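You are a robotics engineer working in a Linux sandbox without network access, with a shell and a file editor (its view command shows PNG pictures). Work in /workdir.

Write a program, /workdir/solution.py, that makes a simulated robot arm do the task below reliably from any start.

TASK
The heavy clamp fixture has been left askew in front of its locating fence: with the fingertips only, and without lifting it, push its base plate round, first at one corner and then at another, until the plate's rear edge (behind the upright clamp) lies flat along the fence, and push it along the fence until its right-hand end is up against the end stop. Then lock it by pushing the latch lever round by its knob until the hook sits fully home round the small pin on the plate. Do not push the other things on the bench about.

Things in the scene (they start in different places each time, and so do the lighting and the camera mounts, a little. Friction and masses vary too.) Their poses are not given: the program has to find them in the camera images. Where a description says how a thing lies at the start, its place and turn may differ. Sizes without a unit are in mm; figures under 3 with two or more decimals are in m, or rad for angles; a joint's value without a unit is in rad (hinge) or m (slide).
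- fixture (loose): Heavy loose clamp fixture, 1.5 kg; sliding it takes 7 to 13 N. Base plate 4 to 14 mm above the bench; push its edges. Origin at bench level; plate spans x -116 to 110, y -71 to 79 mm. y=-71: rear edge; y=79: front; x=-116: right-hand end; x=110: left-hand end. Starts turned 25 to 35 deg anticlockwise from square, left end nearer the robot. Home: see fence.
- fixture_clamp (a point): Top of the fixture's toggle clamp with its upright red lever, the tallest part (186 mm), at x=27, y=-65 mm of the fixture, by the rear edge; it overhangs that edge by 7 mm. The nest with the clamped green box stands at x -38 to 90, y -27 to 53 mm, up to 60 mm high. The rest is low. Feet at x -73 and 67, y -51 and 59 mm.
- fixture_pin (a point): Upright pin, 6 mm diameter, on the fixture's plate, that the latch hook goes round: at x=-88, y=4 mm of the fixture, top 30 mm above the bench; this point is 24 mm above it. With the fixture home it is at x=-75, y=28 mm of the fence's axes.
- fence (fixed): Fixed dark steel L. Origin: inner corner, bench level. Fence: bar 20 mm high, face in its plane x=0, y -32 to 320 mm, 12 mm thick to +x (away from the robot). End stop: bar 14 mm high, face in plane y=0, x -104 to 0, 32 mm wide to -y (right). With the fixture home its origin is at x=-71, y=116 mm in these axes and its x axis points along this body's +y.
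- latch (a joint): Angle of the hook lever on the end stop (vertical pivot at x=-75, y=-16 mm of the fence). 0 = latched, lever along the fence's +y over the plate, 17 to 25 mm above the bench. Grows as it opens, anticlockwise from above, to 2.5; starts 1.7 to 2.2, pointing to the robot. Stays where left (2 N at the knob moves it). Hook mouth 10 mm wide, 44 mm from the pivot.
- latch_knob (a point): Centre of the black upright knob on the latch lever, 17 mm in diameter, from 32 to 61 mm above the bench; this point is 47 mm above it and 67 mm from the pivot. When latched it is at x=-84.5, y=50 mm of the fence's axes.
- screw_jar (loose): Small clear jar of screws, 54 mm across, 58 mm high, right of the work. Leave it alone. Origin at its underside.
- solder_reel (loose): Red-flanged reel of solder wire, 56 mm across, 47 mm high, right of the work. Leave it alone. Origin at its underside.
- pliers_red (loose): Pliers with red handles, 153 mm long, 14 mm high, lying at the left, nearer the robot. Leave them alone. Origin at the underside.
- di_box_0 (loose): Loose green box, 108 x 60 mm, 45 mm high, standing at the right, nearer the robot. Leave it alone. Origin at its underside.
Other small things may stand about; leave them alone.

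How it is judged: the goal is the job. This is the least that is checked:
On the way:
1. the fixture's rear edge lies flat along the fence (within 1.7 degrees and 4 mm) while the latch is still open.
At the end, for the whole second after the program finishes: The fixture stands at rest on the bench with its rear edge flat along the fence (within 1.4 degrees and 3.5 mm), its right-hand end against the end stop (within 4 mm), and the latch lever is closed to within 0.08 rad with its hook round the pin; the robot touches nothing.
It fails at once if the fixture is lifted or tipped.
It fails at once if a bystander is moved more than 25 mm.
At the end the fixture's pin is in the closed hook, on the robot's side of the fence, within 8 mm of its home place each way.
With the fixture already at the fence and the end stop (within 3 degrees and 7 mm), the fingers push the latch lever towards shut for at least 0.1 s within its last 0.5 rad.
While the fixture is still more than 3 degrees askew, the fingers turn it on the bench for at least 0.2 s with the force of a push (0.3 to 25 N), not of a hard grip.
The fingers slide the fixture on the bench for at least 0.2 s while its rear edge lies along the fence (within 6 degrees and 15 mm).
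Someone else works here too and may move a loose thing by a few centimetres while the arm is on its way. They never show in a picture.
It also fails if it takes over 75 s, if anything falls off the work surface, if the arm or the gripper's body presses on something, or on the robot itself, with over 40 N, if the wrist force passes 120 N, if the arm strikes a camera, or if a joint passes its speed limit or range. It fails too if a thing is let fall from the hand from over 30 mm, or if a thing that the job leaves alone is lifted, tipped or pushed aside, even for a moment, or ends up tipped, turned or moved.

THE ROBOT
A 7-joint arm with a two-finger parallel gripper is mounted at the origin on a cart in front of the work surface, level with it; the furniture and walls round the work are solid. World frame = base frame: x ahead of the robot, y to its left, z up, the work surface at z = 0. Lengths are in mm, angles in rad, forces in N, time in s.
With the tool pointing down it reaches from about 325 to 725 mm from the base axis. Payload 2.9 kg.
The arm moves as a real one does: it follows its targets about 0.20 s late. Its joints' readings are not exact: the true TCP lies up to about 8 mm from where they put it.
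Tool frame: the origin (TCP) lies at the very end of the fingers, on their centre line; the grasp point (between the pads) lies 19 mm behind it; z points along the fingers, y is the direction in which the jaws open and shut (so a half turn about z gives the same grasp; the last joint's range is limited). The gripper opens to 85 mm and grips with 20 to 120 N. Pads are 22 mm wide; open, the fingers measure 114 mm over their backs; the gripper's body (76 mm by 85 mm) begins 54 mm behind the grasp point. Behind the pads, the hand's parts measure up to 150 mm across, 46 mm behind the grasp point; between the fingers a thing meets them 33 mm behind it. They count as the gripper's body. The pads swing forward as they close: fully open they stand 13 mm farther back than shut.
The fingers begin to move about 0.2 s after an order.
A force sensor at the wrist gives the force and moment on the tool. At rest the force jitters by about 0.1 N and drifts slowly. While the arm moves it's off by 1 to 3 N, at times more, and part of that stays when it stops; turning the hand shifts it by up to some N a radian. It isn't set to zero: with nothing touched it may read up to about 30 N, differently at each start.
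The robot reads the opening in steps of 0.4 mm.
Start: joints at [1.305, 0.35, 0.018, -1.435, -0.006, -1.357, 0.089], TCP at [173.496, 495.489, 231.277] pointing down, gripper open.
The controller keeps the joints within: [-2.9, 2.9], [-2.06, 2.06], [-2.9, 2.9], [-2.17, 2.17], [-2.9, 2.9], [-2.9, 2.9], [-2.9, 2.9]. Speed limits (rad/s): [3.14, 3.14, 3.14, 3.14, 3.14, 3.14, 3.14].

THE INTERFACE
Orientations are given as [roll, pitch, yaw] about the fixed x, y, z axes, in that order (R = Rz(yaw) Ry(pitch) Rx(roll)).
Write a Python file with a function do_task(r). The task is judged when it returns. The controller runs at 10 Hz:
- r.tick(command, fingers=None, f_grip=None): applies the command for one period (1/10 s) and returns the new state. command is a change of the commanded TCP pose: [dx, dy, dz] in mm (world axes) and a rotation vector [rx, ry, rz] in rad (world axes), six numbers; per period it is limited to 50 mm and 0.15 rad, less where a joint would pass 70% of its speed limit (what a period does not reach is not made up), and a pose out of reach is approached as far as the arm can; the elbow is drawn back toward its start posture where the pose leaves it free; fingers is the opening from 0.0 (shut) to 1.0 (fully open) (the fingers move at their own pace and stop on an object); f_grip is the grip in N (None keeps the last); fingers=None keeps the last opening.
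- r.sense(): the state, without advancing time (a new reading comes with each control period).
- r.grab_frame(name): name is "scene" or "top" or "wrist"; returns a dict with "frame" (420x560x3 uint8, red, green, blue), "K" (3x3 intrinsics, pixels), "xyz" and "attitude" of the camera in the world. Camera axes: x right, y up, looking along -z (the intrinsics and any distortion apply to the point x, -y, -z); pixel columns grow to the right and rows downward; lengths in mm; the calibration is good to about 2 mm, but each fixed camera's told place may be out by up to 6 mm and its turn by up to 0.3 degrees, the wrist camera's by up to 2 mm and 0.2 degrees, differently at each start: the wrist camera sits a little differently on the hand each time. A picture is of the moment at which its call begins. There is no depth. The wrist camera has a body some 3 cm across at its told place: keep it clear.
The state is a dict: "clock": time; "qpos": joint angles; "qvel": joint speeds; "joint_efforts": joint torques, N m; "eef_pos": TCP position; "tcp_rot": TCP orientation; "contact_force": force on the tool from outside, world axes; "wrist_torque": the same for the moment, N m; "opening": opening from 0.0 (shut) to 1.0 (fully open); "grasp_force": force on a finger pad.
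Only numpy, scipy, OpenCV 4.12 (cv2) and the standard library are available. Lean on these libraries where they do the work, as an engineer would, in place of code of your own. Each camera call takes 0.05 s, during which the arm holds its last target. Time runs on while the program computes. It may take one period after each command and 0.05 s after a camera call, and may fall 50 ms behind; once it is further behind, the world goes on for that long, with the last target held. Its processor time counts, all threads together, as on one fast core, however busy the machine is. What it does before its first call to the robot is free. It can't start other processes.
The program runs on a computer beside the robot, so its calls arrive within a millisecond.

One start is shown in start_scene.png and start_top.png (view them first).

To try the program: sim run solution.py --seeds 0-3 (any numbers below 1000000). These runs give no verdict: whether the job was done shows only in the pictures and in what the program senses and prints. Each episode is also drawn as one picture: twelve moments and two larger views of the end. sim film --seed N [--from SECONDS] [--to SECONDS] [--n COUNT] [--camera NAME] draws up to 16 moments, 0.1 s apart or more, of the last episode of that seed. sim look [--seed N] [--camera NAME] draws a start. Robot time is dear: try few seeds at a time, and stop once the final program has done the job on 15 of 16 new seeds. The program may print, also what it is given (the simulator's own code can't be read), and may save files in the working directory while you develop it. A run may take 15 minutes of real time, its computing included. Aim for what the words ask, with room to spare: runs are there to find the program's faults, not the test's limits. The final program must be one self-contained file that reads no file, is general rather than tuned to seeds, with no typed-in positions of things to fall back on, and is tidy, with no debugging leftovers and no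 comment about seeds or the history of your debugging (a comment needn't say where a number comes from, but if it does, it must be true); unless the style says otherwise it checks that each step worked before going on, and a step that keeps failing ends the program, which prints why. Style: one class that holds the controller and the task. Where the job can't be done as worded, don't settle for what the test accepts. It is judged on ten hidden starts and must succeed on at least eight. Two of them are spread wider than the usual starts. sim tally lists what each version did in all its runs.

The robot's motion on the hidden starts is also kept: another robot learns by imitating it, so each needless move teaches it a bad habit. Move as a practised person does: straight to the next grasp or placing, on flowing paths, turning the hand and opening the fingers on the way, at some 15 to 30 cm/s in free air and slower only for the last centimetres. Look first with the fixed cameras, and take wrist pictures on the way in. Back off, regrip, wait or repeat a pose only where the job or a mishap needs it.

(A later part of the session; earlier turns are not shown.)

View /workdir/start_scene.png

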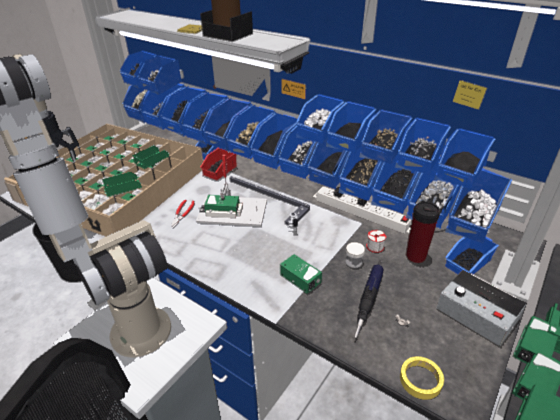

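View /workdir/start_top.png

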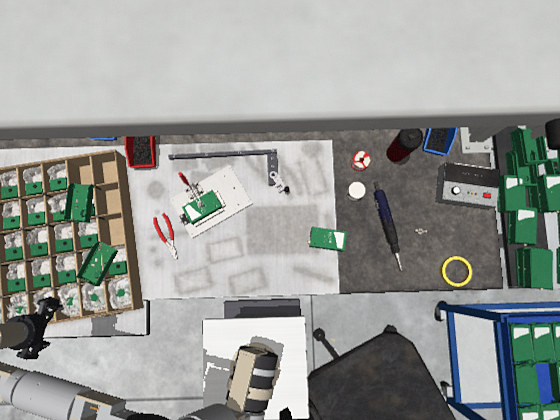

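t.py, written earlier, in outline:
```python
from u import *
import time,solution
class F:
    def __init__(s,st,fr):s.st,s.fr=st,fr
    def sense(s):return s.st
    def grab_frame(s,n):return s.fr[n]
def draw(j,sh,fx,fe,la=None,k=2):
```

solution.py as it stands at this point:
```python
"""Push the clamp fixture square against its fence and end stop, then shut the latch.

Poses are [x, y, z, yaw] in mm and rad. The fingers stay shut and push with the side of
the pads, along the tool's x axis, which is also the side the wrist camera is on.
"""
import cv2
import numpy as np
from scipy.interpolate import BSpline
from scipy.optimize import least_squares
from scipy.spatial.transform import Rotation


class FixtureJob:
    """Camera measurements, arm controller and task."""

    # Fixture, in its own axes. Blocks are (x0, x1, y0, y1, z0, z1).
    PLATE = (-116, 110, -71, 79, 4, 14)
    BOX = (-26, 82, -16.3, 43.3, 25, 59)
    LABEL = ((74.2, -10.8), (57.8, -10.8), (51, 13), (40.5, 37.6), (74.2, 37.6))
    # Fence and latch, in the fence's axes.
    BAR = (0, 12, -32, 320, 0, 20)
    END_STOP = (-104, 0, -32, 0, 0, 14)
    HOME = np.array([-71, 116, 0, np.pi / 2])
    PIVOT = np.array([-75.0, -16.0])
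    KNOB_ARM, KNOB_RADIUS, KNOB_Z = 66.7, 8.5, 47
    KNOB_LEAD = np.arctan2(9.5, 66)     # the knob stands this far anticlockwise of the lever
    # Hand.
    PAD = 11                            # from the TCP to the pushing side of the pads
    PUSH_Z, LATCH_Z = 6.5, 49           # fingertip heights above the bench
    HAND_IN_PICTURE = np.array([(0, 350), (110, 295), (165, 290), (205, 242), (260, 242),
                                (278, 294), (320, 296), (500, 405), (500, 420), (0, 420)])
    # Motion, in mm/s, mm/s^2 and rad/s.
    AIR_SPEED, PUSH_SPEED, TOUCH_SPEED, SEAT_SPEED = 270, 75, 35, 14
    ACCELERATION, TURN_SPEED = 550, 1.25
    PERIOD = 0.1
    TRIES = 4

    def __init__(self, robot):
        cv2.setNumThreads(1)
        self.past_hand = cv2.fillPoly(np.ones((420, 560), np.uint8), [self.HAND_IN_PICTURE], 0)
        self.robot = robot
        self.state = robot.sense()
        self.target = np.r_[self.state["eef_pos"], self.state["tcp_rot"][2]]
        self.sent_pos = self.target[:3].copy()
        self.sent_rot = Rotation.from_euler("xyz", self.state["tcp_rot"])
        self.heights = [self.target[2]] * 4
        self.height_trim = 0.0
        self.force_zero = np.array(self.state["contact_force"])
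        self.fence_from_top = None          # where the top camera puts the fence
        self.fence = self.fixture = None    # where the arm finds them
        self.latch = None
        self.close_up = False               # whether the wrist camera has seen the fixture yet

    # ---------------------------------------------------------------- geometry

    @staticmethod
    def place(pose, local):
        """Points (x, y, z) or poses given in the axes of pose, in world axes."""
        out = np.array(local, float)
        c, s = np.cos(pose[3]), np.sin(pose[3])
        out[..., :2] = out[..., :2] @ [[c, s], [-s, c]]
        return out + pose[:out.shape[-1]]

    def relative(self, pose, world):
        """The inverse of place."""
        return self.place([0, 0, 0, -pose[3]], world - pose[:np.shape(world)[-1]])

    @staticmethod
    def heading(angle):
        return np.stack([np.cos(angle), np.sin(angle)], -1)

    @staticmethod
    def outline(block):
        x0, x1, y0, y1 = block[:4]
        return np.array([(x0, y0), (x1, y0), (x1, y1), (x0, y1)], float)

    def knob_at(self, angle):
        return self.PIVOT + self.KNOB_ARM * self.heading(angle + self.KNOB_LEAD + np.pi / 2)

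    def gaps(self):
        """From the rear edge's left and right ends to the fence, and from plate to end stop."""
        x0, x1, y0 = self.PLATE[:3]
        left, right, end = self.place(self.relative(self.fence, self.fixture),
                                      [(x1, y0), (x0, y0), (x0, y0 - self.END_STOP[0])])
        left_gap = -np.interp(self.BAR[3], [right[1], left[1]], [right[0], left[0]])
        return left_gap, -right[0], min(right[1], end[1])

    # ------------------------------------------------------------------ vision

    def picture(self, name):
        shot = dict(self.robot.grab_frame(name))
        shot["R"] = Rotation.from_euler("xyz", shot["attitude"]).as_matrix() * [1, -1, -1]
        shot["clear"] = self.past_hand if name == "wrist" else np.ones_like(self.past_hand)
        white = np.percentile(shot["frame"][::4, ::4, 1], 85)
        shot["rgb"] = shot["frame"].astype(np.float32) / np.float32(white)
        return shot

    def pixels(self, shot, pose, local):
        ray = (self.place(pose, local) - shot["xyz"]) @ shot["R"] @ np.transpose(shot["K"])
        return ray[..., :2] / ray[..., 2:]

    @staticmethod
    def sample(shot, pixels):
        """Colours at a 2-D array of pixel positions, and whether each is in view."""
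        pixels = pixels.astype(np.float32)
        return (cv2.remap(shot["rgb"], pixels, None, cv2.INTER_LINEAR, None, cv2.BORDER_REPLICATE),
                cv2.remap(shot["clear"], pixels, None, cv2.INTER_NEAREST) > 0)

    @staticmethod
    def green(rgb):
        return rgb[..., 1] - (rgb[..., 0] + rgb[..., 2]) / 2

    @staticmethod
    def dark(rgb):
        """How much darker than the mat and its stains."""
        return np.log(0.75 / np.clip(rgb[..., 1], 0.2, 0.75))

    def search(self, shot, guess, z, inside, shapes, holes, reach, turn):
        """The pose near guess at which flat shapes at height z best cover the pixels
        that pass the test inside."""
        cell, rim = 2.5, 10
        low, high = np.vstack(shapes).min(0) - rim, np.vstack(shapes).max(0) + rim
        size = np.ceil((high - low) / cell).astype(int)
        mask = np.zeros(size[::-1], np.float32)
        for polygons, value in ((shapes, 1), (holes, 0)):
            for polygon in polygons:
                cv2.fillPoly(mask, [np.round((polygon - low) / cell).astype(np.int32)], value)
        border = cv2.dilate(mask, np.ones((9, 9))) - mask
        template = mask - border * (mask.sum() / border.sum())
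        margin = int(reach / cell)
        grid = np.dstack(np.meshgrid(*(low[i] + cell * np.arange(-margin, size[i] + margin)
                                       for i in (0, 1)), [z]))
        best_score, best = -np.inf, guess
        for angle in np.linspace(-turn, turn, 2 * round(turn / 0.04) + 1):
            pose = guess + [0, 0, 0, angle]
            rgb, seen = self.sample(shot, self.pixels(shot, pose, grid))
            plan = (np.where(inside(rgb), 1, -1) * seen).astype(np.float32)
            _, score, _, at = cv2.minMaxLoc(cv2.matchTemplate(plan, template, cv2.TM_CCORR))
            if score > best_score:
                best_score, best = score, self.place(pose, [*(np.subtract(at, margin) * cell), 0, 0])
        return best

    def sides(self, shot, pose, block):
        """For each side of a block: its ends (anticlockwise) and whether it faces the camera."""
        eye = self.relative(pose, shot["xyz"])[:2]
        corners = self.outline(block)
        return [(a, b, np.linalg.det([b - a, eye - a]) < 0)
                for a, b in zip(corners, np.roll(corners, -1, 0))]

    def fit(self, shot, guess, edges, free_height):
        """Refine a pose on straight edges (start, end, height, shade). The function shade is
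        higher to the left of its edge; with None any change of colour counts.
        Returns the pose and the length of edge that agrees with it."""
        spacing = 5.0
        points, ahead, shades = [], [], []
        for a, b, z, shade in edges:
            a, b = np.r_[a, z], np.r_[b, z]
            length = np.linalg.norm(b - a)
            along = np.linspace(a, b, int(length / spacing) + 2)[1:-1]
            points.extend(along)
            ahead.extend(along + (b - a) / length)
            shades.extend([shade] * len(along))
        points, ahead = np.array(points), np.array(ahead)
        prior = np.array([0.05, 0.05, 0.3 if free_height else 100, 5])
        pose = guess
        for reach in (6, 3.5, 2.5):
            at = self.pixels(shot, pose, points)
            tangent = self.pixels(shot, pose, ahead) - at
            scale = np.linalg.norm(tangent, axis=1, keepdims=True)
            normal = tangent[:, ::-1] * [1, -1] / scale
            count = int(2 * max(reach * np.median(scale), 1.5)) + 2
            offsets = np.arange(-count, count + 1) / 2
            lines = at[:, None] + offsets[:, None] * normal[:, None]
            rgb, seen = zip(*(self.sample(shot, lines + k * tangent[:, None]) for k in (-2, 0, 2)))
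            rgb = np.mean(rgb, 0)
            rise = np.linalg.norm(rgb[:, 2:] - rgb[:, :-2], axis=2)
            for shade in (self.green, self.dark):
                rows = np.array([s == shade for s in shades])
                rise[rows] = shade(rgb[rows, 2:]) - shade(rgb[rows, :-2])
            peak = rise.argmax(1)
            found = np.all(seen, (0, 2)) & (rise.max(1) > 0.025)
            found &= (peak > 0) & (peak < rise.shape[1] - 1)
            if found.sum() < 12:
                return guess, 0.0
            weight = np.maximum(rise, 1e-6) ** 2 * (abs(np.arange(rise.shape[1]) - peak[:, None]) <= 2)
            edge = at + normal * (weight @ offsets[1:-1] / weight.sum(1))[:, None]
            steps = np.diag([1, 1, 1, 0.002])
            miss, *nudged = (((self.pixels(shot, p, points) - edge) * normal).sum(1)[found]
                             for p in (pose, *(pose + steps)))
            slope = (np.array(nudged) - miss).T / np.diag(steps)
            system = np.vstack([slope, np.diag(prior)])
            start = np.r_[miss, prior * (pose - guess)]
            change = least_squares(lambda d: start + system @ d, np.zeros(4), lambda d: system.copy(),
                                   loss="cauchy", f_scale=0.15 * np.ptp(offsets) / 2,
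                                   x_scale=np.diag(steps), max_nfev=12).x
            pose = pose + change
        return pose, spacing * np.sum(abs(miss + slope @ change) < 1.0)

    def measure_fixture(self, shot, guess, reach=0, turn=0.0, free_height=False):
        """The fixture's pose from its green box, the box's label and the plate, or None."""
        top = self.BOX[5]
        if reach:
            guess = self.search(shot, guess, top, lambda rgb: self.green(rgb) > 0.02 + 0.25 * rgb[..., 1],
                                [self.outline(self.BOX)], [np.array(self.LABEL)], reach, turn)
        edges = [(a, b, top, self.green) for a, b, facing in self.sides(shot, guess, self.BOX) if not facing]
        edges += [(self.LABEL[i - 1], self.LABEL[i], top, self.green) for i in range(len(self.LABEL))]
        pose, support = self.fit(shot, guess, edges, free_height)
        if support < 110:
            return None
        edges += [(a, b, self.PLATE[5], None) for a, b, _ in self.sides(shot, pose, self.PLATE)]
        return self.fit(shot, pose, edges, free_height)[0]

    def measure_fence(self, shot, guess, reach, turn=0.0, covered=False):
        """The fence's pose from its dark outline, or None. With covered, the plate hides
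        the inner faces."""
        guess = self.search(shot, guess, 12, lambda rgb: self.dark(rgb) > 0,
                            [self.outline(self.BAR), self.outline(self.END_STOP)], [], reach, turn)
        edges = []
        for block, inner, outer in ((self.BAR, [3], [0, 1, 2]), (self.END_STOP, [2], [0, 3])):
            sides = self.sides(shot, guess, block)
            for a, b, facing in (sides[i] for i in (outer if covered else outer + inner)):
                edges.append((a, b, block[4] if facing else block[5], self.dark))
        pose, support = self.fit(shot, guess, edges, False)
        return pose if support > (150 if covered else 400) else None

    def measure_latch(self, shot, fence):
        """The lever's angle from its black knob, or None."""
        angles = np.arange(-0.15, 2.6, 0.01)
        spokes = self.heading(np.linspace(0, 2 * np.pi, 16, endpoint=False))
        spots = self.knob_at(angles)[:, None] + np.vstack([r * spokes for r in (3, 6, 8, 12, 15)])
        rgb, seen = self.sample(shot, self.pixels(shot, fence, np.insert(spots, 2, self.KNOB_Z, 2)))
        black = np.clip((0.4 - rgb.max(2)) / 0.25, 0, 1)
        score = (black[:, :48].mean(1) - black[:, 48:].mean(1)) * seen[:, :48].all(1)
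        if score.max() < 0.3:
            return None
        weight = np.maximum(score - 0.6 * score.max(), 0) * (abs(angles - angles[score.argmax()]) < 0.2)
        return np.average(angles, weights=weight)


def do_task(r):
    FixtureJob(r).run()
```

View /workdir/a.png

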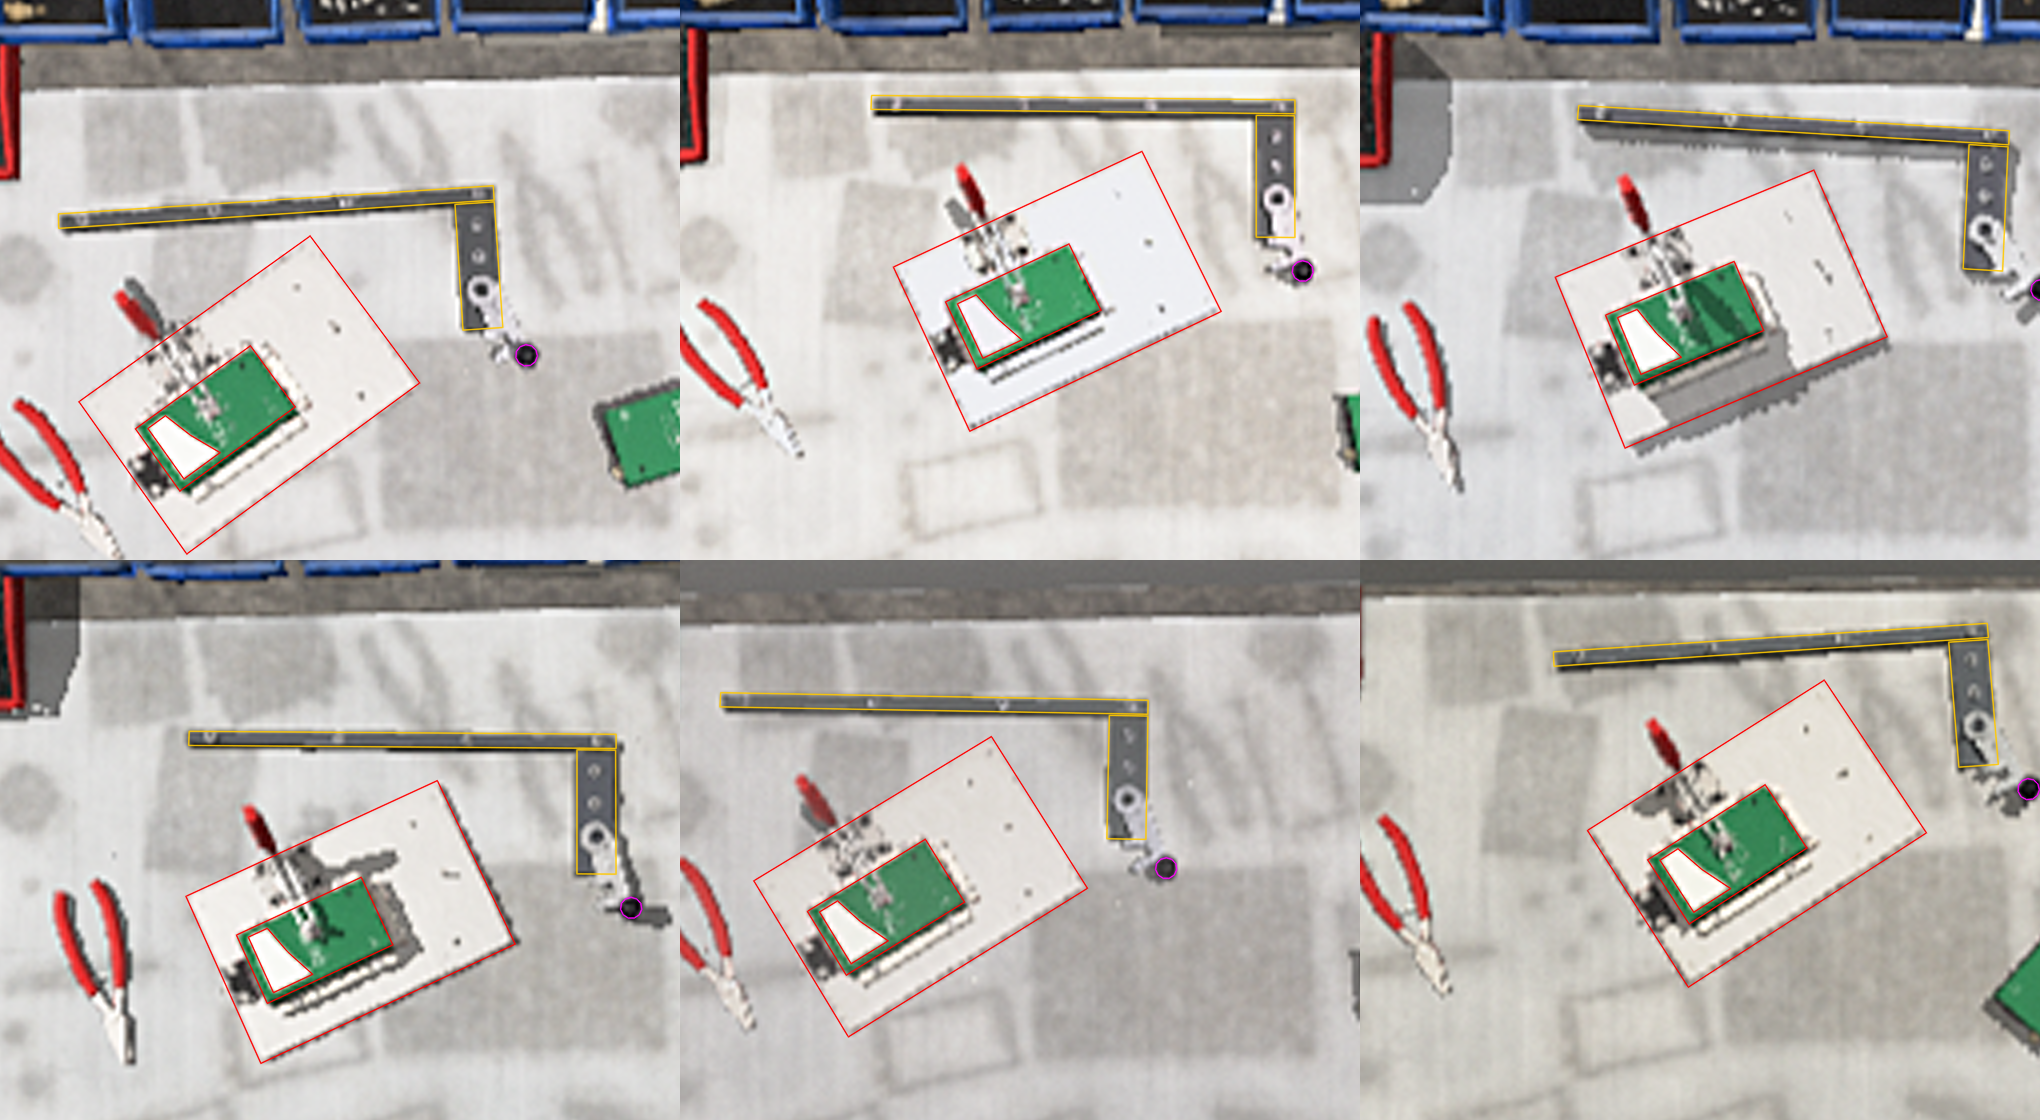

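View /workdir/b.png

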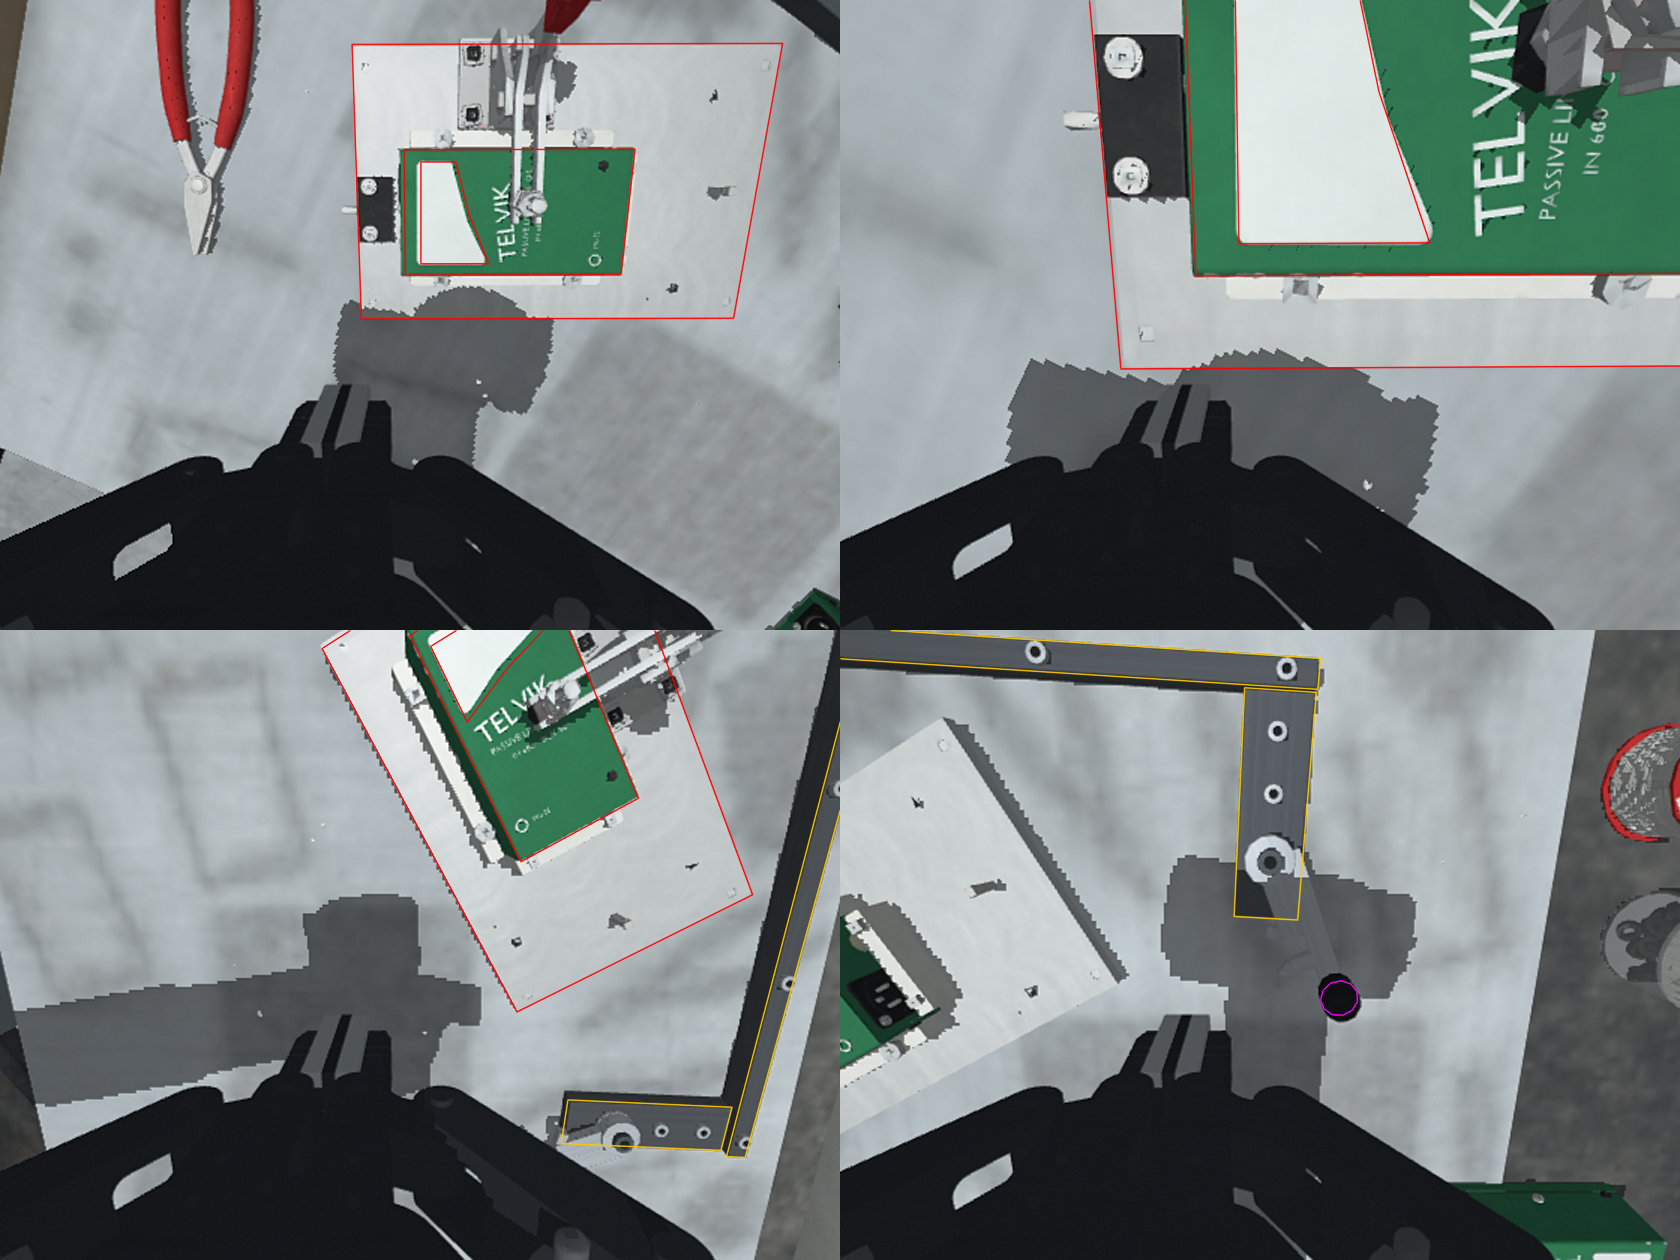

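```bash
cd /workdir; cat > ba.py <<'E'
from t import *
from scipy.optimize import least_squares
log,pics=pickle.load(open('d/p1.pkl','rb'))
J=solution.FixtureJob
def model(m):
    pl=J.outline(m[0:4]);bx=J.outline(m[4:8]);z=m[8];lx,l0,l1,a,b,c=m[9:15]
    lb=np.array([(lx,l0),(a,l0),(b,13),(c,l1),(lx,l1)])
    return [(np.r_[p[i],h],np.r_[p[(i+1)%len(p)],h]) for p,h in((pl,14),(bx,z),(lb,z)) for i in range(len(p))]
m0=np.array([-116,110,-71,79,-26,82,-16.3,43.3,59,74.2,-10.8,37.6,57.8,51,40.5])
obs=[];S={}
for i,(s,fr) in enumerate(pics):
    j=J(F(s,fr));sh=S[i]=j.picture('wrist')
    fx=j.measure_fixture(sh,np.array([540,80,0,2.05]),55,.2,True)
    if i in(8,9,10): fx=np.array([535.5,86,-8,2.075])
    if fx is None:continue
    fac=[False]*4+[f for _,_,f in j.sides(sh,fx,j.BOX)]+[False]*5
    for k,(a,b) in enumerate(model(m0)):
        if fac[k] or (i>7 and k>3):continue
        P=np.linspace(a,b,30)[3:-3];at=j.pixels(sh,fx,P);t=at[-1]-at[0];t/=np.linalg.norm(t);n=t[::-1]*[1,-1]
        off=np.arange(-6,6.1,.5);L=at[:,None]+off[:,None]*n
        rgb=np.mean([j.sample(sh,L+q*t)[0] for q in(-2,-1,0,1,2)],0);seen=j.sample(sh,L)[1].all(1)
        g=np.linalg.norm(rgb[:,2:]-rgb[:,:-2],axis=2);pk=g.argmax(1);w=g**2*(abs(np.arange(g.shape[1])-pk[:,None])<=2)+1e-12
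        d=w@off[1:-1]/w.sum(1);ok=seen&(g.max(1)>.04)
        if ok.sum()>4: ok&=abs(d-np.median(d[ok]))<1.5;obs.append((i,k,(at+d[:,None]*n)[ok]))
B={0:{7:(497,342),8:(452,239),10:(298,26)},1:{7:(469,335),8:(425,221),9:(266,18),10:(291,67)},2:{7:(441,334),8:(395,205),9:(245,57),10:(289,109)},3:{7:(526,236),8:(545,110),10:(130,15)},4:{6:(508,376)},5:{6:(540,268)}}
b0=np.array([(6,-17,22),(-20,-16,16),(-46,-16,16),(6,90,22),(6,197,22),(6,304,22)],float)
def run(fp,fc):
  def pr(i,P,c):
    sh=S[i];q=(P-sh['xyz'])@sh['R'];q=Rot.from_rotvec(c[5:8]).apply(q)+c[2:5];x=q[...,:2]/q[...,2:]
    return x*(1+c[1]*(x**2).sum(-1,keepdims=True))*sh['K'][0,0]*(1+c[0])+sh['K'][:2,2]+c[8:10]
  def res(x):
    c,p,m,fe,b=x[:10],x[10:14],x[14:29],x[29:32],x[32:].reshape(-1,3);E=model(m);r=[]
    for i,k,uv in obs:
        L=pr(i,j.place(p,np.linspace(*E[k],25)),c);d=uv[:,None]-L[:-1];n=np.linalg.norm(d,axis=2).argmin(1);t=L[n+1]-L[n];d=uv-L[n]
        r.append((d[:,0]*t[:,1]-d[:,1]*t[:,0])/np.linalg.norm(t,axis=1))
    for k,o in B.items():
        for i,uv in o.items(): r.append(2*(pr(i,j.place(np.r_[fe[:2],p[2],fe[2]],b[k]),c)-uv))
    wb=np.full((6,3),.02);wb[[0,3,4,5],0]=5;wb[1:3,1]=5
    return np.r_[np.concatenate(r),c*np.r_[fc,1,1,1,400,400,400,.7,.7],(m-m0)*np.r_[[fp]*4,[.01]*11],((b-b0)*wb).ravel(),(b[3:,2]-b[0,2])*5]
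  o=least_squares(res,np.r_[np.zeros(10),535,86,-3,2.075,m0,662,-115,-.055,b0.ravel()],loss='soft_l1',x_scale='jac',max_nfev=40);x=o.x
  print(fp,fc,'cost',round(o.cost,1),len(o.fun),'\ncam',x[:10],'\npose',x[10:14],x[29:32],'\n',x[14:29].round(1),'\n',x[32:].round(1))
run(100,[1,1]);run(.3,[1e4,1e4]);run(.3,[1,1])
E
OMP_NUM_THREADS=1 python3 ba.py
```

```text
100 [1, 1] cost 245.0 1430 
cam [-0.004 -0.004  1.24   0.154 -0.043 -0.009  0.003  0.003 -1.083 -4.072] 
pose [534.473  86.844  -6.236   2.077] [ 660.692 -114.013   -0.057] 
 [-116.   110.   -71.    79.   -24.3   83.8  -16.4   43.    62.9   75.7  -10.8   37.4   59.8   53.    41.8] 
 [  6.  -18.1  29.9 -17.6 -15.9  24.2 -44.6 -16.1  24.6   6.   86.9  30.    6.1 193.4  30.    6.  298.4  29.9]
0.3 [10000.0, 10000.0] cost 218.5 1430 
cam [-0.    -0.     1.481  0.337  0.019 -0.007 -0.001  0.002 -0.16  -3.29 ] 
pose [531.689  85.245  -6.802   2.077] [ 660.402 -114.034   -0.057] 
 [-116.2  110.2  -73.3   75.5  -24.2   84.   -19.6   39.7   62.7   75.9  -14.    34.1   60.    52.    41.5] 
 [  6.  -18.   29.8 -17.4 -15.9  24.  -44.4 -16.1  24.3   6.   86.9  29.9   6.1 193.6  29.9   6.  298.4  29.8]
0.3 [1, 1] cost 212.3 1430 
cam [-0.004 -0.006  1.396  0.195 -0.01  -0.005  0.001  0.003 -0.666 -2.757] 
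pose [531.695  85.188  -5.451   2.078] [ 660.382 -114.107   -0.057] 
 [-116.1  110.1  -73.3   75.4  -24.2   84.   -19.6   39.8   61.9   75.9  -14.    34.1   60.1   52.1   41.6] 
 [  6.  -17.9  29.9 -17.5 -15.9  24.1 -44.4 -16.1  24.3   5.9  86.9  29.9   6.1 193.4  30.    6.  298.6  29.9]
```

```bash
cd /workdir; python3 - <<'E'
s=open('solution.py').read()
def rep(a,b):
    global s
    assert a in s,a
    s=s.replace(a,b)
rep('''    BOX = (-26, 82, -16.3, 43.3, 25, 59)
    LABEL = ((74.2, -10.8), (57.8, -10.8), (51, 13), (40.5, 37.6), (74.2, 37.6))
''','''    PLATE_RIM_Z = 11.5                  # height of the plate's outline as the cameras see it
    BOX = (-24.2, 83.9, -16.4, 43, 25, 60)
    LABEL = ((75.8, -10.8), (59.9, -10.8), (52.8, 13), (41.8, 37.4), (75.8, 37.4))
    CORNER_X = {"left corner": 92, "right corner": -92}     # where the front edge is pushed
    END_Y = (32, -8, -24)               # where the left end can be pushed, clear of its toggle switch
''')
rep('''    HOME =''','''    BOLTS = np.array([(-44.5, -16, 21.7), (-17.5, -16, 21.7)] + [(6, y, 27.3) for y in (-18, 87, 193, 298)])
    HOME =''')
rep("(a, b, self.PLATE[5], None)","(a, b, self.PLATE_RIM_Z, None)")
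rep("PUSH_Z, LATCH_Z = 6.5, 49 ","PUSH_Z, LATCH_Z = 6.0, 49 ")
rep("    TRIES = 4\n","    # Task.\n    GAP_OK, LATCH_OK = 3.0, 0.05\n    TRIES = 3\n")
rep('''        self.close_up = False               # whether the wrist camera has seen the fixture yet
''','''        self.close_up = False               # whether the wrist camera has seen the fixture yet
        self.confirmed = False              # whether one picture has shown it with the fence since
        self.station = None                 # the place on the work at which the fingers stand
''')
a=s.index("    def measure_fence");b=s.index("    def measure_latch")
s=s[:a]+'''    def find_fence(self, shot):
        """The fence's pose from its dark outline, anywhere in the arm's reach, or None."""
        blocks = (self.BAR, self.END_STOP)
        centred = np.array([np.mean(self.REACH), -np.mean(self.BAR[2:4]), 0, 0])
        guess = self.search(shot, centred, 12, lambda rgb: self.dark(rgb) > 0,
                            [self.outline(block) for block in blocks], [], 220, 0.28)
        edges = [(a, b, block[4] if facing else block[5], self.dark)
                 for block in blocks for a, b, facing in self.sides(shot, guess, block)]
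        pose, support = self.fit(shot, guess, edges, False)
        return pose if support > 450 else None

    def measure_fence(self, shot, guess):
        """The fence's pose from its ring-shaped bolt heads in a close picture, or None."""
        cell, half, reach = 0.5, 11, 18
        grid = cell * np.dstack(np.meshgrid(*[np.arange(-half - reach, half + reach + 1)] * 2, [0]))
        radius = np.linalg.norm(grid[reach:-reach, reach:-reach], axis=2)
        ring = np.interp(radius, [1.5, 2.7, 3.8, 5], [0, 1, 1, 0.3]).astype(np.float32)
        bolts, spots = [], []
        for bolt in self.BOLTS:
            rgb, seen = self.sample(shot, self.pixels(shot, guess, bolt + grid))
            _, score, _, at = cv2.minMaxLoc(cv2.matchTemplate(rgb[..., 1], ring, cv2.TM_CCOEFF_NORMED))
            if score > 0.6 and seen[at[1]:, at[0]:][:len(ring), :len(ring)].all():
                bolts.append(bolt[:2])
                spots.append(bolt[:2] + cell * np.subtract(at, reach))
        if len(bolts) < 2:
            return None
        found = least_squares(
            lambda d: np.r_[(self.place(np.insert(d, 2, 0), bolts) - spots).ravel(), 40 * d[2]],
            np.zeros(3))
        return self.place(guess, np.insert(found.x, 2, 0)) if abs(found.fun).max() < 2 else None

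'''+s[b:]
rep("black = np.clip((0.4 - rgb.max(2)) / 0.25, 0, 1)","black = np.clip((0.6 - rgb.max(2)) / 0.45, 0, 1)")
rep("if score.max() < 0.3:","if score.max() < 0.2:")
rep("    # Hand.\n","    # Arm and hand.\n    REACH = (325, 725)\n")
rep('''

def do_task(r):''','''
    # ------------------------------------------------------------------- looks

    def survey(self):
        """Find fence, fixture and latch with a fixed camera."""
        for name in ("top", "scene"):
            shot = self.picture(name)
            fence = self.find_fence(shot)
            if fence is None:
                continue
            in_front = self.place(fence, [-150, 190, 0, np.pi / 2 + np.radians(30)])
            fixture = self.measure_fixture(shot, in_front, 110, 0.4)
            latch = self.measure_latch(shot, fence)
            if fixture is not None and latch is not None:
                self.overview, self.overview_fence = name, fence
                self.fence, self.fixture, self.latch = fence, fixture, latch
                return
        raise RuntimeError("the fixed cameras do not show the fence, the fixture and the latch")

    def look_at_fixture(self, at_rest=True):
        """Wrist picture of the fixture. While it is at rest, a small change is an error of the
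        arm or of a camera and applies to the fence too; a large one means it has been moved."""
        seen = self.measure_fixture(self.picture("wrist"), self.fixture, 60, 0.28, True)
        if seen is None or abs(seen[2]) > 15:
            return False
        change = seen - self.fixture
        same = at_rest and np.hypot(*change[:2]) < (4 if self.close_up else 20) and abs(change[3]) < 0.03
        self.fence = self.fence + change * [same, same, 1, 0]
        self.fixture, self.close_up = seen, True
        return True

    def look_at_gaps(self):
        """Fixed-camera picture of how the fixture lies to the fence."""
        guess = self.place(self.overview_fence, self.relative(self.fence, self.fixture))
        seen = self.measure_fixture(self.picture(self.overview), guess, 50, 0.2)
        if seen is not None:
            self.fixture = self.place(self.fence, self.relative(self.overview_fence, seen))
        return seen is not None

    def look_at_latch(self):
        """Wrist picture of the fence, the latch and, if it is in view, the fixture."""
        shot = self.picture("wrist")
        fence = self.measure_fence(shot, self.fence)
        if fence is None:
            return
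        self.fixture = self.place(fence, self.relative(self.fence, self.fixture))
        self.fence = fence
        fixture = self.measure_fixture(shot, self.fixture, 45, 0.16)
        if fixture is not None:
            self.fixture, self.confirmed = fixture, True
        latch = self.measure_latch(shot, fence)
        if latch is not None:
            self.latch = latch

    def free_spot_at_end(self):
        """Where along the plate's left end the fingers can come down beside nothing else."""
        shot = self.picture(self.overview)
        pose = self.place(self.overview_fence, self.relative(self.fence, self.fixture))
        footprint = np.dstack(np.meshgrid(self.PLATE[1] + np.arange(8, 50), np.arange(-20, 21), [10]))

        def clutter(y):
            rgb, _ = self.sample(shot, self.pixels(shot, pose, footprint + [0, y, 0]))
            return np.sum(np.ptp(rgb, axis=2) > 0.3)

        return min(self.END_Y, key=clutter)

    # ------------------------------------------------------------------ motion

    def force(self):
        return self.state["contact_force"] - self.force_zero

    def step(self, target):
        """One control period towards a TCP pose, with the fingers shut and pointing down.
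        Close to the base the elbow cannot fold enough for that, so the hand leans outwards."""
        self.target = np.array(target, float)
        x, y, z, yaw = self.target
        radius = np.hypot(x, y)
        lean = np.clip((370 - 0.6 * z - radius) / 290, 0, 0.36)
        rotation = (Rotation.from_rotvec(np.array([-y, x, 0]) * lean / radius)
                    * Rotation.from_euler("xyz", [np.pi, 0, yaw]))
        position = np.array([x, y, z + self.height_trim])
        turn = (rotation * self.sent_rot.inv()).as_rotvec()
        turn *= 0.145 / max(np.linalg.norm(turn), 0.145)
        self.state = self.robot.tick(np.r_[position - self.sent_pos, turn], fingers=0.0, f_grip=40)
        self.sent_pos, self.sent_rot = position, Rotation.from_rotvec(turn) * self.sent_rot
        self.heights = self.heights[1:] + [z]
        if np.ptp(self.heights) < 6 and np.linalg.norm(self.force()) < 4:
            self.height_trim += 0.3 * (self.heights[1] - self.state["eef_pos"][2])

    def travel(self, route, end_speed, look=None, look_at=()):
        """Sweep through free air along a spline with the control poses route(), calling look
        at the given distances from the end. The route follows what the looks find.
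        Returns False if the hand meets something."""
        start, points, look_at = self.target, np.array(route()), list(look_at)
        knots = np.r_[0, 0, np.linspace(0, 1, len(points)), 1, 1]
        grid = np.linspace(0, 1, 300)
        progress = speed = 0.0
        while True:
            pending = np.array(route()) - points
            shift = abs(pending[:, :3]).max()
            points += pending * 10 / max(shift, 10)
            curve = BSpline(knots, np.vstack([start, points]), 2)
            legs = np.diff(curve(grid), axis=0)
            sizes = 1e-6 + np.maximum(np.linalg.norm(legs[:, :3], axis=1),
                                      abs(legs[:, 3]) * self.AIR_SPEED / self.TURN_SPEED)
            distance = np.r_[0, np.cumsum(sizes)]
            bend = np.linalg.norm(np.diff(legs[:, :3] / sizes[:, None], axis=0), axis=1) / sizes[1:]
            limit = np.r_[np.inf, np.maximum(self.ACCELERATION / (bend + 1e-9), 50 ** 2), end_speed ** 2]
            done = np.interp(progress, grid, distance)
            braking = limit + 1.5 * self.ACCELERATION * np.maximum(distance - done - speed * self.PERIOD / 2, 0)
            speed = min(self.AIR_SPEED, speed + self.ACCELERATION * self.PERIOD * (1 if shift <= 10 else -1),
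                        np.sqrt(braking[distance >= done].min()))
            speed = max(speed, self.SEAT_SPEED)
            done += speed * self.PERIOD
            progress = np.interp(done, distance, grid)
            self.step(curve(progress))
            if np.linalg.norm(self.state["eef_pos"] - start[:3]) > 12:
                if np.linalg.norm(self.force()) > 12:
                    return False
                self.force_zero += 0.3 * np.clip(self.force(), -1.5, 1.5)
            if progress >= 1 and shift <= 10:
                return True
            if look_at and distance[-1] - done < look_at[0]:
                look_at = [d for d in look_at if d <= distance[-1] - done]
                look()

    def push(self, advance, remaining, stop_force, top_speed):
        """Push on until the work stops the fingers. advance(mm) gives the next TCP pose and
        remaining() the distance to the expected stop. Returns whether it stopped there."""
        speed, travelled = self.TOUCH_SPEED, 0.0
        while remaining() > -20:
            wanted = np.clip(self.SEAT_SPEED + 4 * (remaining() - 3), self.SEAT_SPEED, top_speed)
            speed = min(wanted, speed + (20 if travelled > 10 else 0))
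            travelled += speed * self.PERIOD
            target = advance(speed * self.PERIOD)
            direction = (target - self.target)[:2]
            self.step(target)
            force = self.force()
            if force[2] > 8:
                self.height_trim += 0.4
            if -force[:2] @ direction > stop_force * np.linalg.norm(direction) and remaining() < 12:
                return True
            if np.linalg.norm(force) > stop_force + 14:
                break
        return False

    def way_to(self, station, contact, direction):
        """Control poses from where the fingers stand, round the work, to just short of contact."""
        def off(pose, angle, back, z):
            return np.r_[pose[:2] - back * self.heading(angle), self.fixture[2] + z, pose[3]]

        def near_plate(x, y, z, turned):
            return self.place(self.fixture, [x, y, z, (turned - 1) * np.pi / 2])

        if station == "knob":
            arrive = [off(contact, direction, back, z) for back, z in
                      ((22, 95), (22, self.LATCH_Z), (4, self.LATCH_Z))]
        else:
            arrive = [off(contact, direction, back, z) for back, z in
                      ((22, 45), (18, self.PUSH_Z), (4, self.PUSH_Z))]
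        if self.station is None:
            return [off(contact, direction, 45, 130)] + arrive[1:]
        here, pose, pushed = self.station
        if here == "knob":
            leave = [off(pose, pushed, 12, pose[2] - self.fixture[2]), off(pose, pushed, 15, 110)]
        else:
            leave = [off(pose, pushed, 18, self.PUSH_Z + 2), off(pose, pushed, 26, 45)]
        between = []
        if "knob" in (here, station):
            leave[1][2] = arrive[0][2] = self.fixture[2] + 105
            if "left end" in (here, station):
                between = [near_plate(20, 70, 105, 1)]
        elif here != station and "left end" in (here, station):
            between = [near_plate(145, 115, 45, 0.8)]
        return leave + between + arrive

    def go_to(self, station, contact, look, look_at):
        """Travel to a station; contact() gives the TCP pose and the direction of the push there."""
        if self.station is not None:
            self.station[1] = self.target
        arrived = self.travel(lambda: self.way_to(station, *contact()), self.TOUCH_SPEED, look, look_at)
        self.station = [station, self.target, contact()[1]]
        return arrived

    # -------------------------------------------------------------------- task

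    def tcp_at_fence(self):
        return self.relative(self.fence, self.target)

    def assume(self, axes):
        """Take the fixture to be home in these axes, as a push has just felt it to be."""
        pose = self.relative(self.fence, self.fixture)
        pose[axes] = self.HOME[axes]
        self.fixture = self.place(self.fence, pose)

    def push_corner(self, corner):
        """Push the front edge at one corner until the rear edge behind it meets the fence."""
        def contact():
            pose = self.place(self.fixture, [self.CORNER_X[corner], self.PLATE[3] + self.PAD,
                                             self.PUSH_Z, -np.pi / 2])
            return pose, pose[3]

        def short_of_fence(position):
            return self.HOME[0] - self.PLATE[3] - self.PAD - self.relative(self.fence, position)[0]

        def advance(step):
            nonlocal since_look, at_look, direction
            left = short_of_fence(self.target)
            if corner == "left corner" and since_look > 26:
                position = self.state["eef_pos"]
                if self.look_at_fixture(at_rest=False):
                    at_look = short_of_fence(position)
                since_look = 0
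            since_look += step
            skew = self.fixture[3] - self.fence[3] - self.HOME[3]
            normal = self.fence[3] + skew * np.clip(left / max(at_look, 1), 0, 1)
            # Bearing left turns the plate more and brings its right end in less.
            bearing = np.clip(0.02 * (22 - self.gaps()[1]), -0.3, 0.2) if corner == "left corner" else 0
            direction += np.clip(normal + bearing - direction, -0.08, 0.08)
            return self.target + np.r_[step * self.heading(direction), 0,
                                       np.clip(normal - self.target[3], -0.05, 0.05)]

        looks = (260, 170, 100, 50, 20) if self.station is None else (230, 160)
        if not self.go_to(corner, contact, self.look_at_fixture, looks) or not self.close_up:
            return False
        since_look, at_look, direction = -10, short_of_fence(self.target), self.target[3]
        seated = self.push(advance, lambda: short_of_fence(self.target), 14, self.PUSH_SPEED)
        self.station[2] = self.target[3]
        if corner == "left corner":
            self.look_at_fixture(at_rest=False)
        elif seated:
            self.assume([0, 3])
        return seated

    def slide(self):
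        """Push the left end, leaning the plate lightly on the fence, until it meets the end stop."""
        spot = self.free_spot_at_end()

        def contact():
            pose = self.place(self.fixture, [self.PLATE[1] + self.PAD, spot, self.PUSH_Z, 0])
            return pose, pose[3] - np.pi

        def advance(step):
            inwards = np.clip(0.08 * (3 + self.force()[:2] @ self.heading(self.fence[3])), -0.4, 0.4)
            return self.place(self.fence, self.tcp_at_fence() + [inwards, -step, 0, 0])

        if not self.go_to("left end", contact, self.look_at_fixture, (330, 260, 200)):
            return False
        self.look_at_gaps()
        if max(self.gaps()[:2]) > self.GAP_OK + 1:
            return False
        seated = self.push(advance, lambda: self.tcp_at_fence()[1] - self.HOME[1] - self.PLATE[1] - self.PAD,
                           20, self.PUSH_SPEED)
        if seated:
            self.assume([0, 1, 3])
        else:
            self.look_at_gaps()
        return seated

    def shut_latch(self):
        """Push the knob round the pivot until the hook stops on the pin, then lift off and look."""
        def behind_knob(angle):
            yaw = 0.35 + 0.65 * angle
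            return self.place(self.fence, [*(self.knob_at(angle) - (self.KNOB_RADIUS + self.PAD)
                                             * self.heading(yaw)), self.LATCH_Z, yaw])

        def contact():
            return behind_knob(self.latch), self.fence[3] + self.latch + self.KNOB_LEAD

        def advance(step):
            self.latch -= step / self.KNOB_ARM
            return behind_knob(self.latch)

        self.confirmed = False
        if not self.go_to("knob", contact, self.look_at_latch, (210, 160, 70)):
            return False
        if not self.confirmed or max(self.gaps()) > self.GAP_OK:
            return False
        self.latch += 4 / self.KNOB_ARM
        self.push(advance, lambda: self.latch * self.KNOB_ARM, 7, 1.3 * self.PUSH_SPEED)
        back = self.target - np.r_[10 * self.heading(self.target[3]), 0, 0]
        self.travel(lambda: [back, back + [0, 0, 65, 0]], 0)
        self.station[2] = self.target[3]
        self.confirmed, self.latch = False, None
        self.look_at_latch()
        if self.latch is None:
            raise RuntimeError("the latch cannot be seen after pushing it")
        return self.confirmed and self.latch < self.LATCH_OK and max(self.gaps()) <= self.GAP_OK

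    def run(self):
        steps = [("turn the plate at its left corner", lambda: self.push_corner("left corner")),
                 ("square the plate at its right corner", lambda: self.push_corner("right corner")),
                 ("slide the plate to the end stop", self.slide),
                 ("shut the latch", self.shut_latch)]
        failures = [0] * len(steps)
        index = 0
        try:
            self.survey()
            while index < len(steps):
                name, step = steps[index]
                if step():
                    index += 1
                    continue
                failures[index] += 1
                why = "could not %s (gaps: left %.1f, right %.1f, end %.1f mm)" % (name, *self.gaps())
                if failures[index] == self.TRIES or self.state["clock"] > 62:
                    raise RuntimeError(why)
                print("Trying again:", why)
                # Each of the first three steps closes one gap: go back to the first that is open.
                index = min([index] + [i for i, gap in enumerate(self.gaps()) if gap > self.GAP_OK])
            print("Done: the fixture is home and latched.")
        except RuntimeError as error:
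            print("Stopped:", error)


def do_task(r):''')
rep("        self.fence_from_top = None          # where the top camera puts the fence\n","        self.overview = self.overview_fence = None      # the fixed camera in use, and its fence pose\n")
open('solution.py','w').write(s)
E
cat > dbg_tail.py <<'E'

import pickle
np.set_printoptions(precision=3,suppress=True,linewidth=170)
class Dbg(FixtureJob):
    def picture(s,n):
        sh=super().picture(n);s.pics.append((s.state['clock'],n,{k:sh[k] for k in('frame','K','xyz','attitude')},s.fixture,s.fence,s.state));return sh
    def step(s,t):
        super().step(t);s.log.append((s.state,s.target,s.force(),s.height_trim,s.fence))
def wrap(n):
    def f(s,*a,**k):
        o=getattr(FixtureJob,n)(s,*a,**k)
        s.txt.append('%.2f %s %s fx %s fe %s gaps %s latch %s F %s tipz %.1f'%(s.state['clock'],n,o,s.fixture,s.fence,np.round(s.gaps(),1),s.latch and round(s.latch,3),s.force().round(1),s.state['eef_pos'][2]-s.fixture[2]))
        if n not in('look_at_fixture','travel') or o is False:print(s.txt[-1])
        return o
    setattr(Dbg,n,f)
for n in 'survey look_at_fixture look_at_gaps look_at_latch push travel free_spot_at_end'.split():wrap(n)
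def do_task(r):
    j=Dbg(r);j.pics=[];j.log=[];j.txt=[]
    try:j.run()
    finally:
        n='d/r_%d.pkl'%int(j.pics[0][2]['xyz'][0]*1000);print(n);pickle.dump((j.log,j.pics,j.txt),open(n,'wb'))
E
OMP_NUM_THREADS=1 python3 - <<'E'
from t import *
for p in sorted(glob.glob('d/p0*')):
    j=solution.FixtureJob(F(*pickle.load(open(p,'rb'))));j.survey();print(j.overview,np.round(j.gaps(),1),round(j.latch,2),j.fence,j.find_fence(j.picture('scene')))
log,pics=pickle.load(open('d/p1.pkl','rb'))
for s,fr in pics:
    j=solution.FixtureJob(F(s,fr));sh=j.picture('wrist');fe=j.measure_fence(sh,np.array([664,-111,-3.7,-.05]))
    print(j.measure_fixture(sh,np.array([540,80,0,2.05]),55,.2,True),j.measure_fixture(j.picture('top'),np.array([540,80,0,2.05]),55,.2),fe,fe is not None and j.measure_latch(sh,fe))
E
cat solution.py dbg_tail.py > dev.py; sim run dev.py --seeds 0
```

```text
top [133.1  16.8  78.7] 1.71 [ 594.252 -160.208   -0.       0.032] [ 591.851 -154.503   -0.       0.029]
top [125.7  23.8  50.6] 1.74 [ 609.039 -151.512   -0.       0.036] [ 611.005 -150.618   -0.       0.04 ]
top [134.1  21.   59.5] 1.93 [605.582 -39.195  -0.      0.048] None
top [134.5  29.2  48.2] 1.72 [ 669.025 -150.347   -0.      -0.025] [ 657.272 -146.261   -0.      -0.011]
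top [131.4  25.5  79. ] 2.14 [ 654.509 -165.126   -0.      -0.043] None
top [137.7  20.8  38.7] 1.92 [ 622.408 -107.416   -0.      -0.044] None
top [134.1  25.4  42.5] 2.13 [586.664 -37.441  -0.     -0.034] None
top [128.3  19.2  64.6] 2.02 [ 637.378 -147.95    -0.      -0.004] [ 645.097 -140.765   -0.      -0.006]
top [128.3  23.5  70.1] 1.82 [ 596.933 -145.769   -0.      -0.033] None
top [146.1  17.3  40.6] 1.91 [629.762 -46.793  -0.     -0.033] [642.14  -41.746  -0.     -0.036]
top [127.   27.4  49.8] 1.97 [ 664.073 -161.086   -0.       0.055] None
top [138.3  14.9  82. ] 1.95 [ 671.248 -109.783   -0.      -0.048] [ 660.561 -108.463   -0.      -0.034]
top [131.5  29.3  77.4] 2.15 [ 648.616 -174.208   -0.      -0.028] None
top [145.8  19.9  76.7] 2.08 [ 567.645 -141.672   -0.      -0.023] None
top [129.1  30.8  53.4] 2.02 [653.9   -79.423  -0.      0.02 ] [657.354 -74.823  -0.      0.026]
top [131.4  21.6  49.5] 2.11 [ 632.388 -114.228   -0.      -0.04 ] None
None [541.578  92.879  -0.      2.079] None False
[535.961  83.926  -7.736   2.073] [541.656  92.904  -0.      2.082] None False
[534.907  85.409  -6.285   2.073] [541.519  93.183  -0.      2.084] None False
[534.974  85.61   -5.884   2.075] [541.485  92.997  -0.      2.084] None False
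[535.129  85.646  -4.565   2.075] [541.527  92.945  -0.      2.083] None False
[535.111  85.564  -3.982   2.073] [541.594  92.907  -0.      2.083] None False
None [541.573  92.912  -0.      2.084] [ 663.376 -113.472   -3.7     -0.05 ] None
[537.658  86.564  -9.524   2.077] None [ 660.629 -113.334   -3.7     -0.05 ] None
None [541.659  92.994  -0.      2.081] [ 661.588 -114.296   -3.7     -0.054] 1.9983239919984632
None [541.663  92.978  -0.      2.081] [ 660.529 -115.332   -3.7     -0.05 ] 1.954276666133287
None [541.337  92.312  -0.      2.072] [ 660.524 -114.752   -3.7     -0.054] 1.977802144764724
seed 0: ran (33.97 s, 0.07 s of it while the program computed)
  peaks (forces smoothed over 0.04 s; joint_speed as a share of its limit): {'wrist_N': 49.89, 'joint_speed': 0.34}
  printed:
    0.00 survey None fx [541.562  92.853  -0.      2.079] fe [ 671.202 -109.793   -0.      -0.048] gaps [138.4  14.9  82. ] latch 1.954 F [0. 0. 0.] tipz 228.4
    1.42 look_at_fixture False fx [541.562  92.853  -0.      2.079] fe [ 671.202 -109.793   -0.      -0.048] gaps [138.4  14.9  82. ] latch 1.954 F [ 0.2 -0.2 -0.6] tipz 171.5
    5.87 push True fx [601.901  74.225  -4.135   1.515] fe [ 667.524 -120.2     -4.135   -0.048] gaps [ 8.2 -0.7 73.8] latch 1.954 F [-14.8  -0.1  10.3] tipz 5.8
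    8.62 push True fx [602.043  74.51   -4.264   1.519] fe [ 667.708 -119.964   -4.264   -0.048] gaps [ 8.8 -1.2 73.8] latch 1.954 F [-14.7  -0.1  14.6] tipz 5.9
    8.62 free_spot_at_end 32 fx [605.936  74.323  -4.264   1.523] fe [ 667.708 -119.964   -4.264   -0.048] gaps [ 5.3 -5.5 73.7] latch 1.954 F [-14.7  -0.1  14.6] tipz 5.9
    9.57 look_at_fixture False fx [605.936  74.323  -4.264   1.523] fe [ 667.708 -119.964   -4.264   -0.048] gaps [ 5.3 -5.5 73.7] latch 1.954 F [ 0.5 -0.1  0. ] tipz 40.4
    11.62 look_at_gaps True fx [606.171  71.046  -7.229   1.567] fe [ 668.692 -120.584   -7.229   -0.048] gaps [11.1 -9.8 69.9] latch 1.954 F [-0.2  0.   0.4] tipz 7.7
    Trying again: could not slide the plate to the end stop (gaps: left 11.1, right -9.8, end 69.9 mm)
    13.07 look_at_fixture False fx [606.171  71.046  -7.229   1.567] fe [ 668.692 -120.584   -7.229   -0.048] gaps [11.1 -9.8 69.9] latch 1.954 F [ 0.8  0.5 -0.2] tipz 45.2
    14.57 travel False fx [603.358  70.361  -8.186   1.517] fe [ 668.692 -120.584   -8.186   -0.048] gaps [ 8.1 -1.4 70.3] latch 1.954 F [-16.1  -2.7  29. ] tipz 5.7
    Trying again: could not turn the plate at its left corner (gaps: left 8.1, right -1.4, end 70.3 mm)
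    16.42 push True fx [601.941  74.363  -4.322   1.515] fe [ 668.692 -120.584   -4.322   -0.048] gaps [ 9.5  0.4 74.3] latch 1.954 F [-14.2  -4.6  11.9] tipz 3.5
    19.17 push True fx [601.964  74.638  -4.328   1.519] fe [ 668.944 -120.338   -4.328   -0.048] gaps [10.2  0.2 74.2] latch 1.954 F [-15.4   0.4  15. ] tipz 5.6
    19.17 free_spot_at_end 32 fx [607.193  74.388  -4.328   1.523] fe [ 668.944 -120.338   -4.328   -0.048] gaps [ 5.3 -5.5 74.1] latch 1.954 F [-15.4   0.4  15. ] tipz 5.6
    20.12 look_at_fixture False fx [607.193  74.388  -4.328   1.523] fe [ 668.944 -120.338   -4.328   -0.048] gaps [ 5.3 -5.5 74.1] latch 1.954 F [ 0.7 -0.4  0.1] tipz 40.5
    22.17 look_at_gaps True fx [607.392  70.575  -7.394   1.567] fe [ 669.939 -120.992   -7.394   -0.048] gaps [11.1 -9.8 69.8] latch 1.954 F [-0.4  0.2 -0.7] tipz 7.7
    Trying again: could not slide the plate to the end stop (gaps: left 11.1, right -9.8, end 69.8 mm)
    23.62 look_at_fixture False fx [607.392  70.575  -7.394   1.567] fe [ 669.939 -120.992   -7.394   -0.048] gaps [11.1 -9.8 69.8] latch 1.954 F [ 0.8 -0.4  0.1] tipz 45.2
    25.12 travel False fx [603.313  70.499  -7.977   1.518] fe [ 669.939 -120.992   -7.977   -0.048] gaps [ 9.5 -0.2 70.8] latch 1.954 F [-14.5  -1.3  21.2] tipz 5.5
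    Trying again: could not turn the plate at its left corner (gaps: left 9.5, right -0.2, end 70.8 mm)
    26.97 push True fx [601.941  74.382  -4.332   1.516] fe [ 669.939 -120.992   -4.332   -0.048] gaps [10.8  1.6 74.7] latch 1.954 F [-15.2  -4.8  13.5] tipz 3.5
    29.62 push True fx [601.932  74.649  -4.373   1.519] fe [ 670.153 -120.752   -4.373   -0.048] gaps [11.4  1.4 74.6] latch 1.954 F [-15.    1.   14.7] tipz 5.6
    29.62 free_spot_at_end 32 fx [608.419  74.338  -4.373   1.523] fe [ 670.153 -120.752   -4.373   -0.048] gaps [ 5.3 -5.5 74.5] latch 1.954 F [-15.    1.   14.7] tipz 5.6
    30.57 look_at_fixture False fx [608.419  74.338  -4.373   1.523] fe [ 670.153 -120.752   -4.373   -0.048] gaps [ 5.3 -5.5 74.5] latch 1.954 F [-0.3 -1.   0.6] tipz 40.0
    32.62 look_at_gaps True fx [608.544  69.943  -7.334   1.567] fe [ 671.1   -121.438   -7.334   -0.048] gaps [11.1 -9.7 69.6] latch 1.954 F [-0.1  0.   0.2] tipz 7.7
    Stopped: could not slide the plate to the end stop (gaps: left 11.1, right -9.7, end 69.6 mm)
    d/r_276596.pkl
seed 0 drawn, picture: /workdir/pics/film_18_0.png
1 run
```

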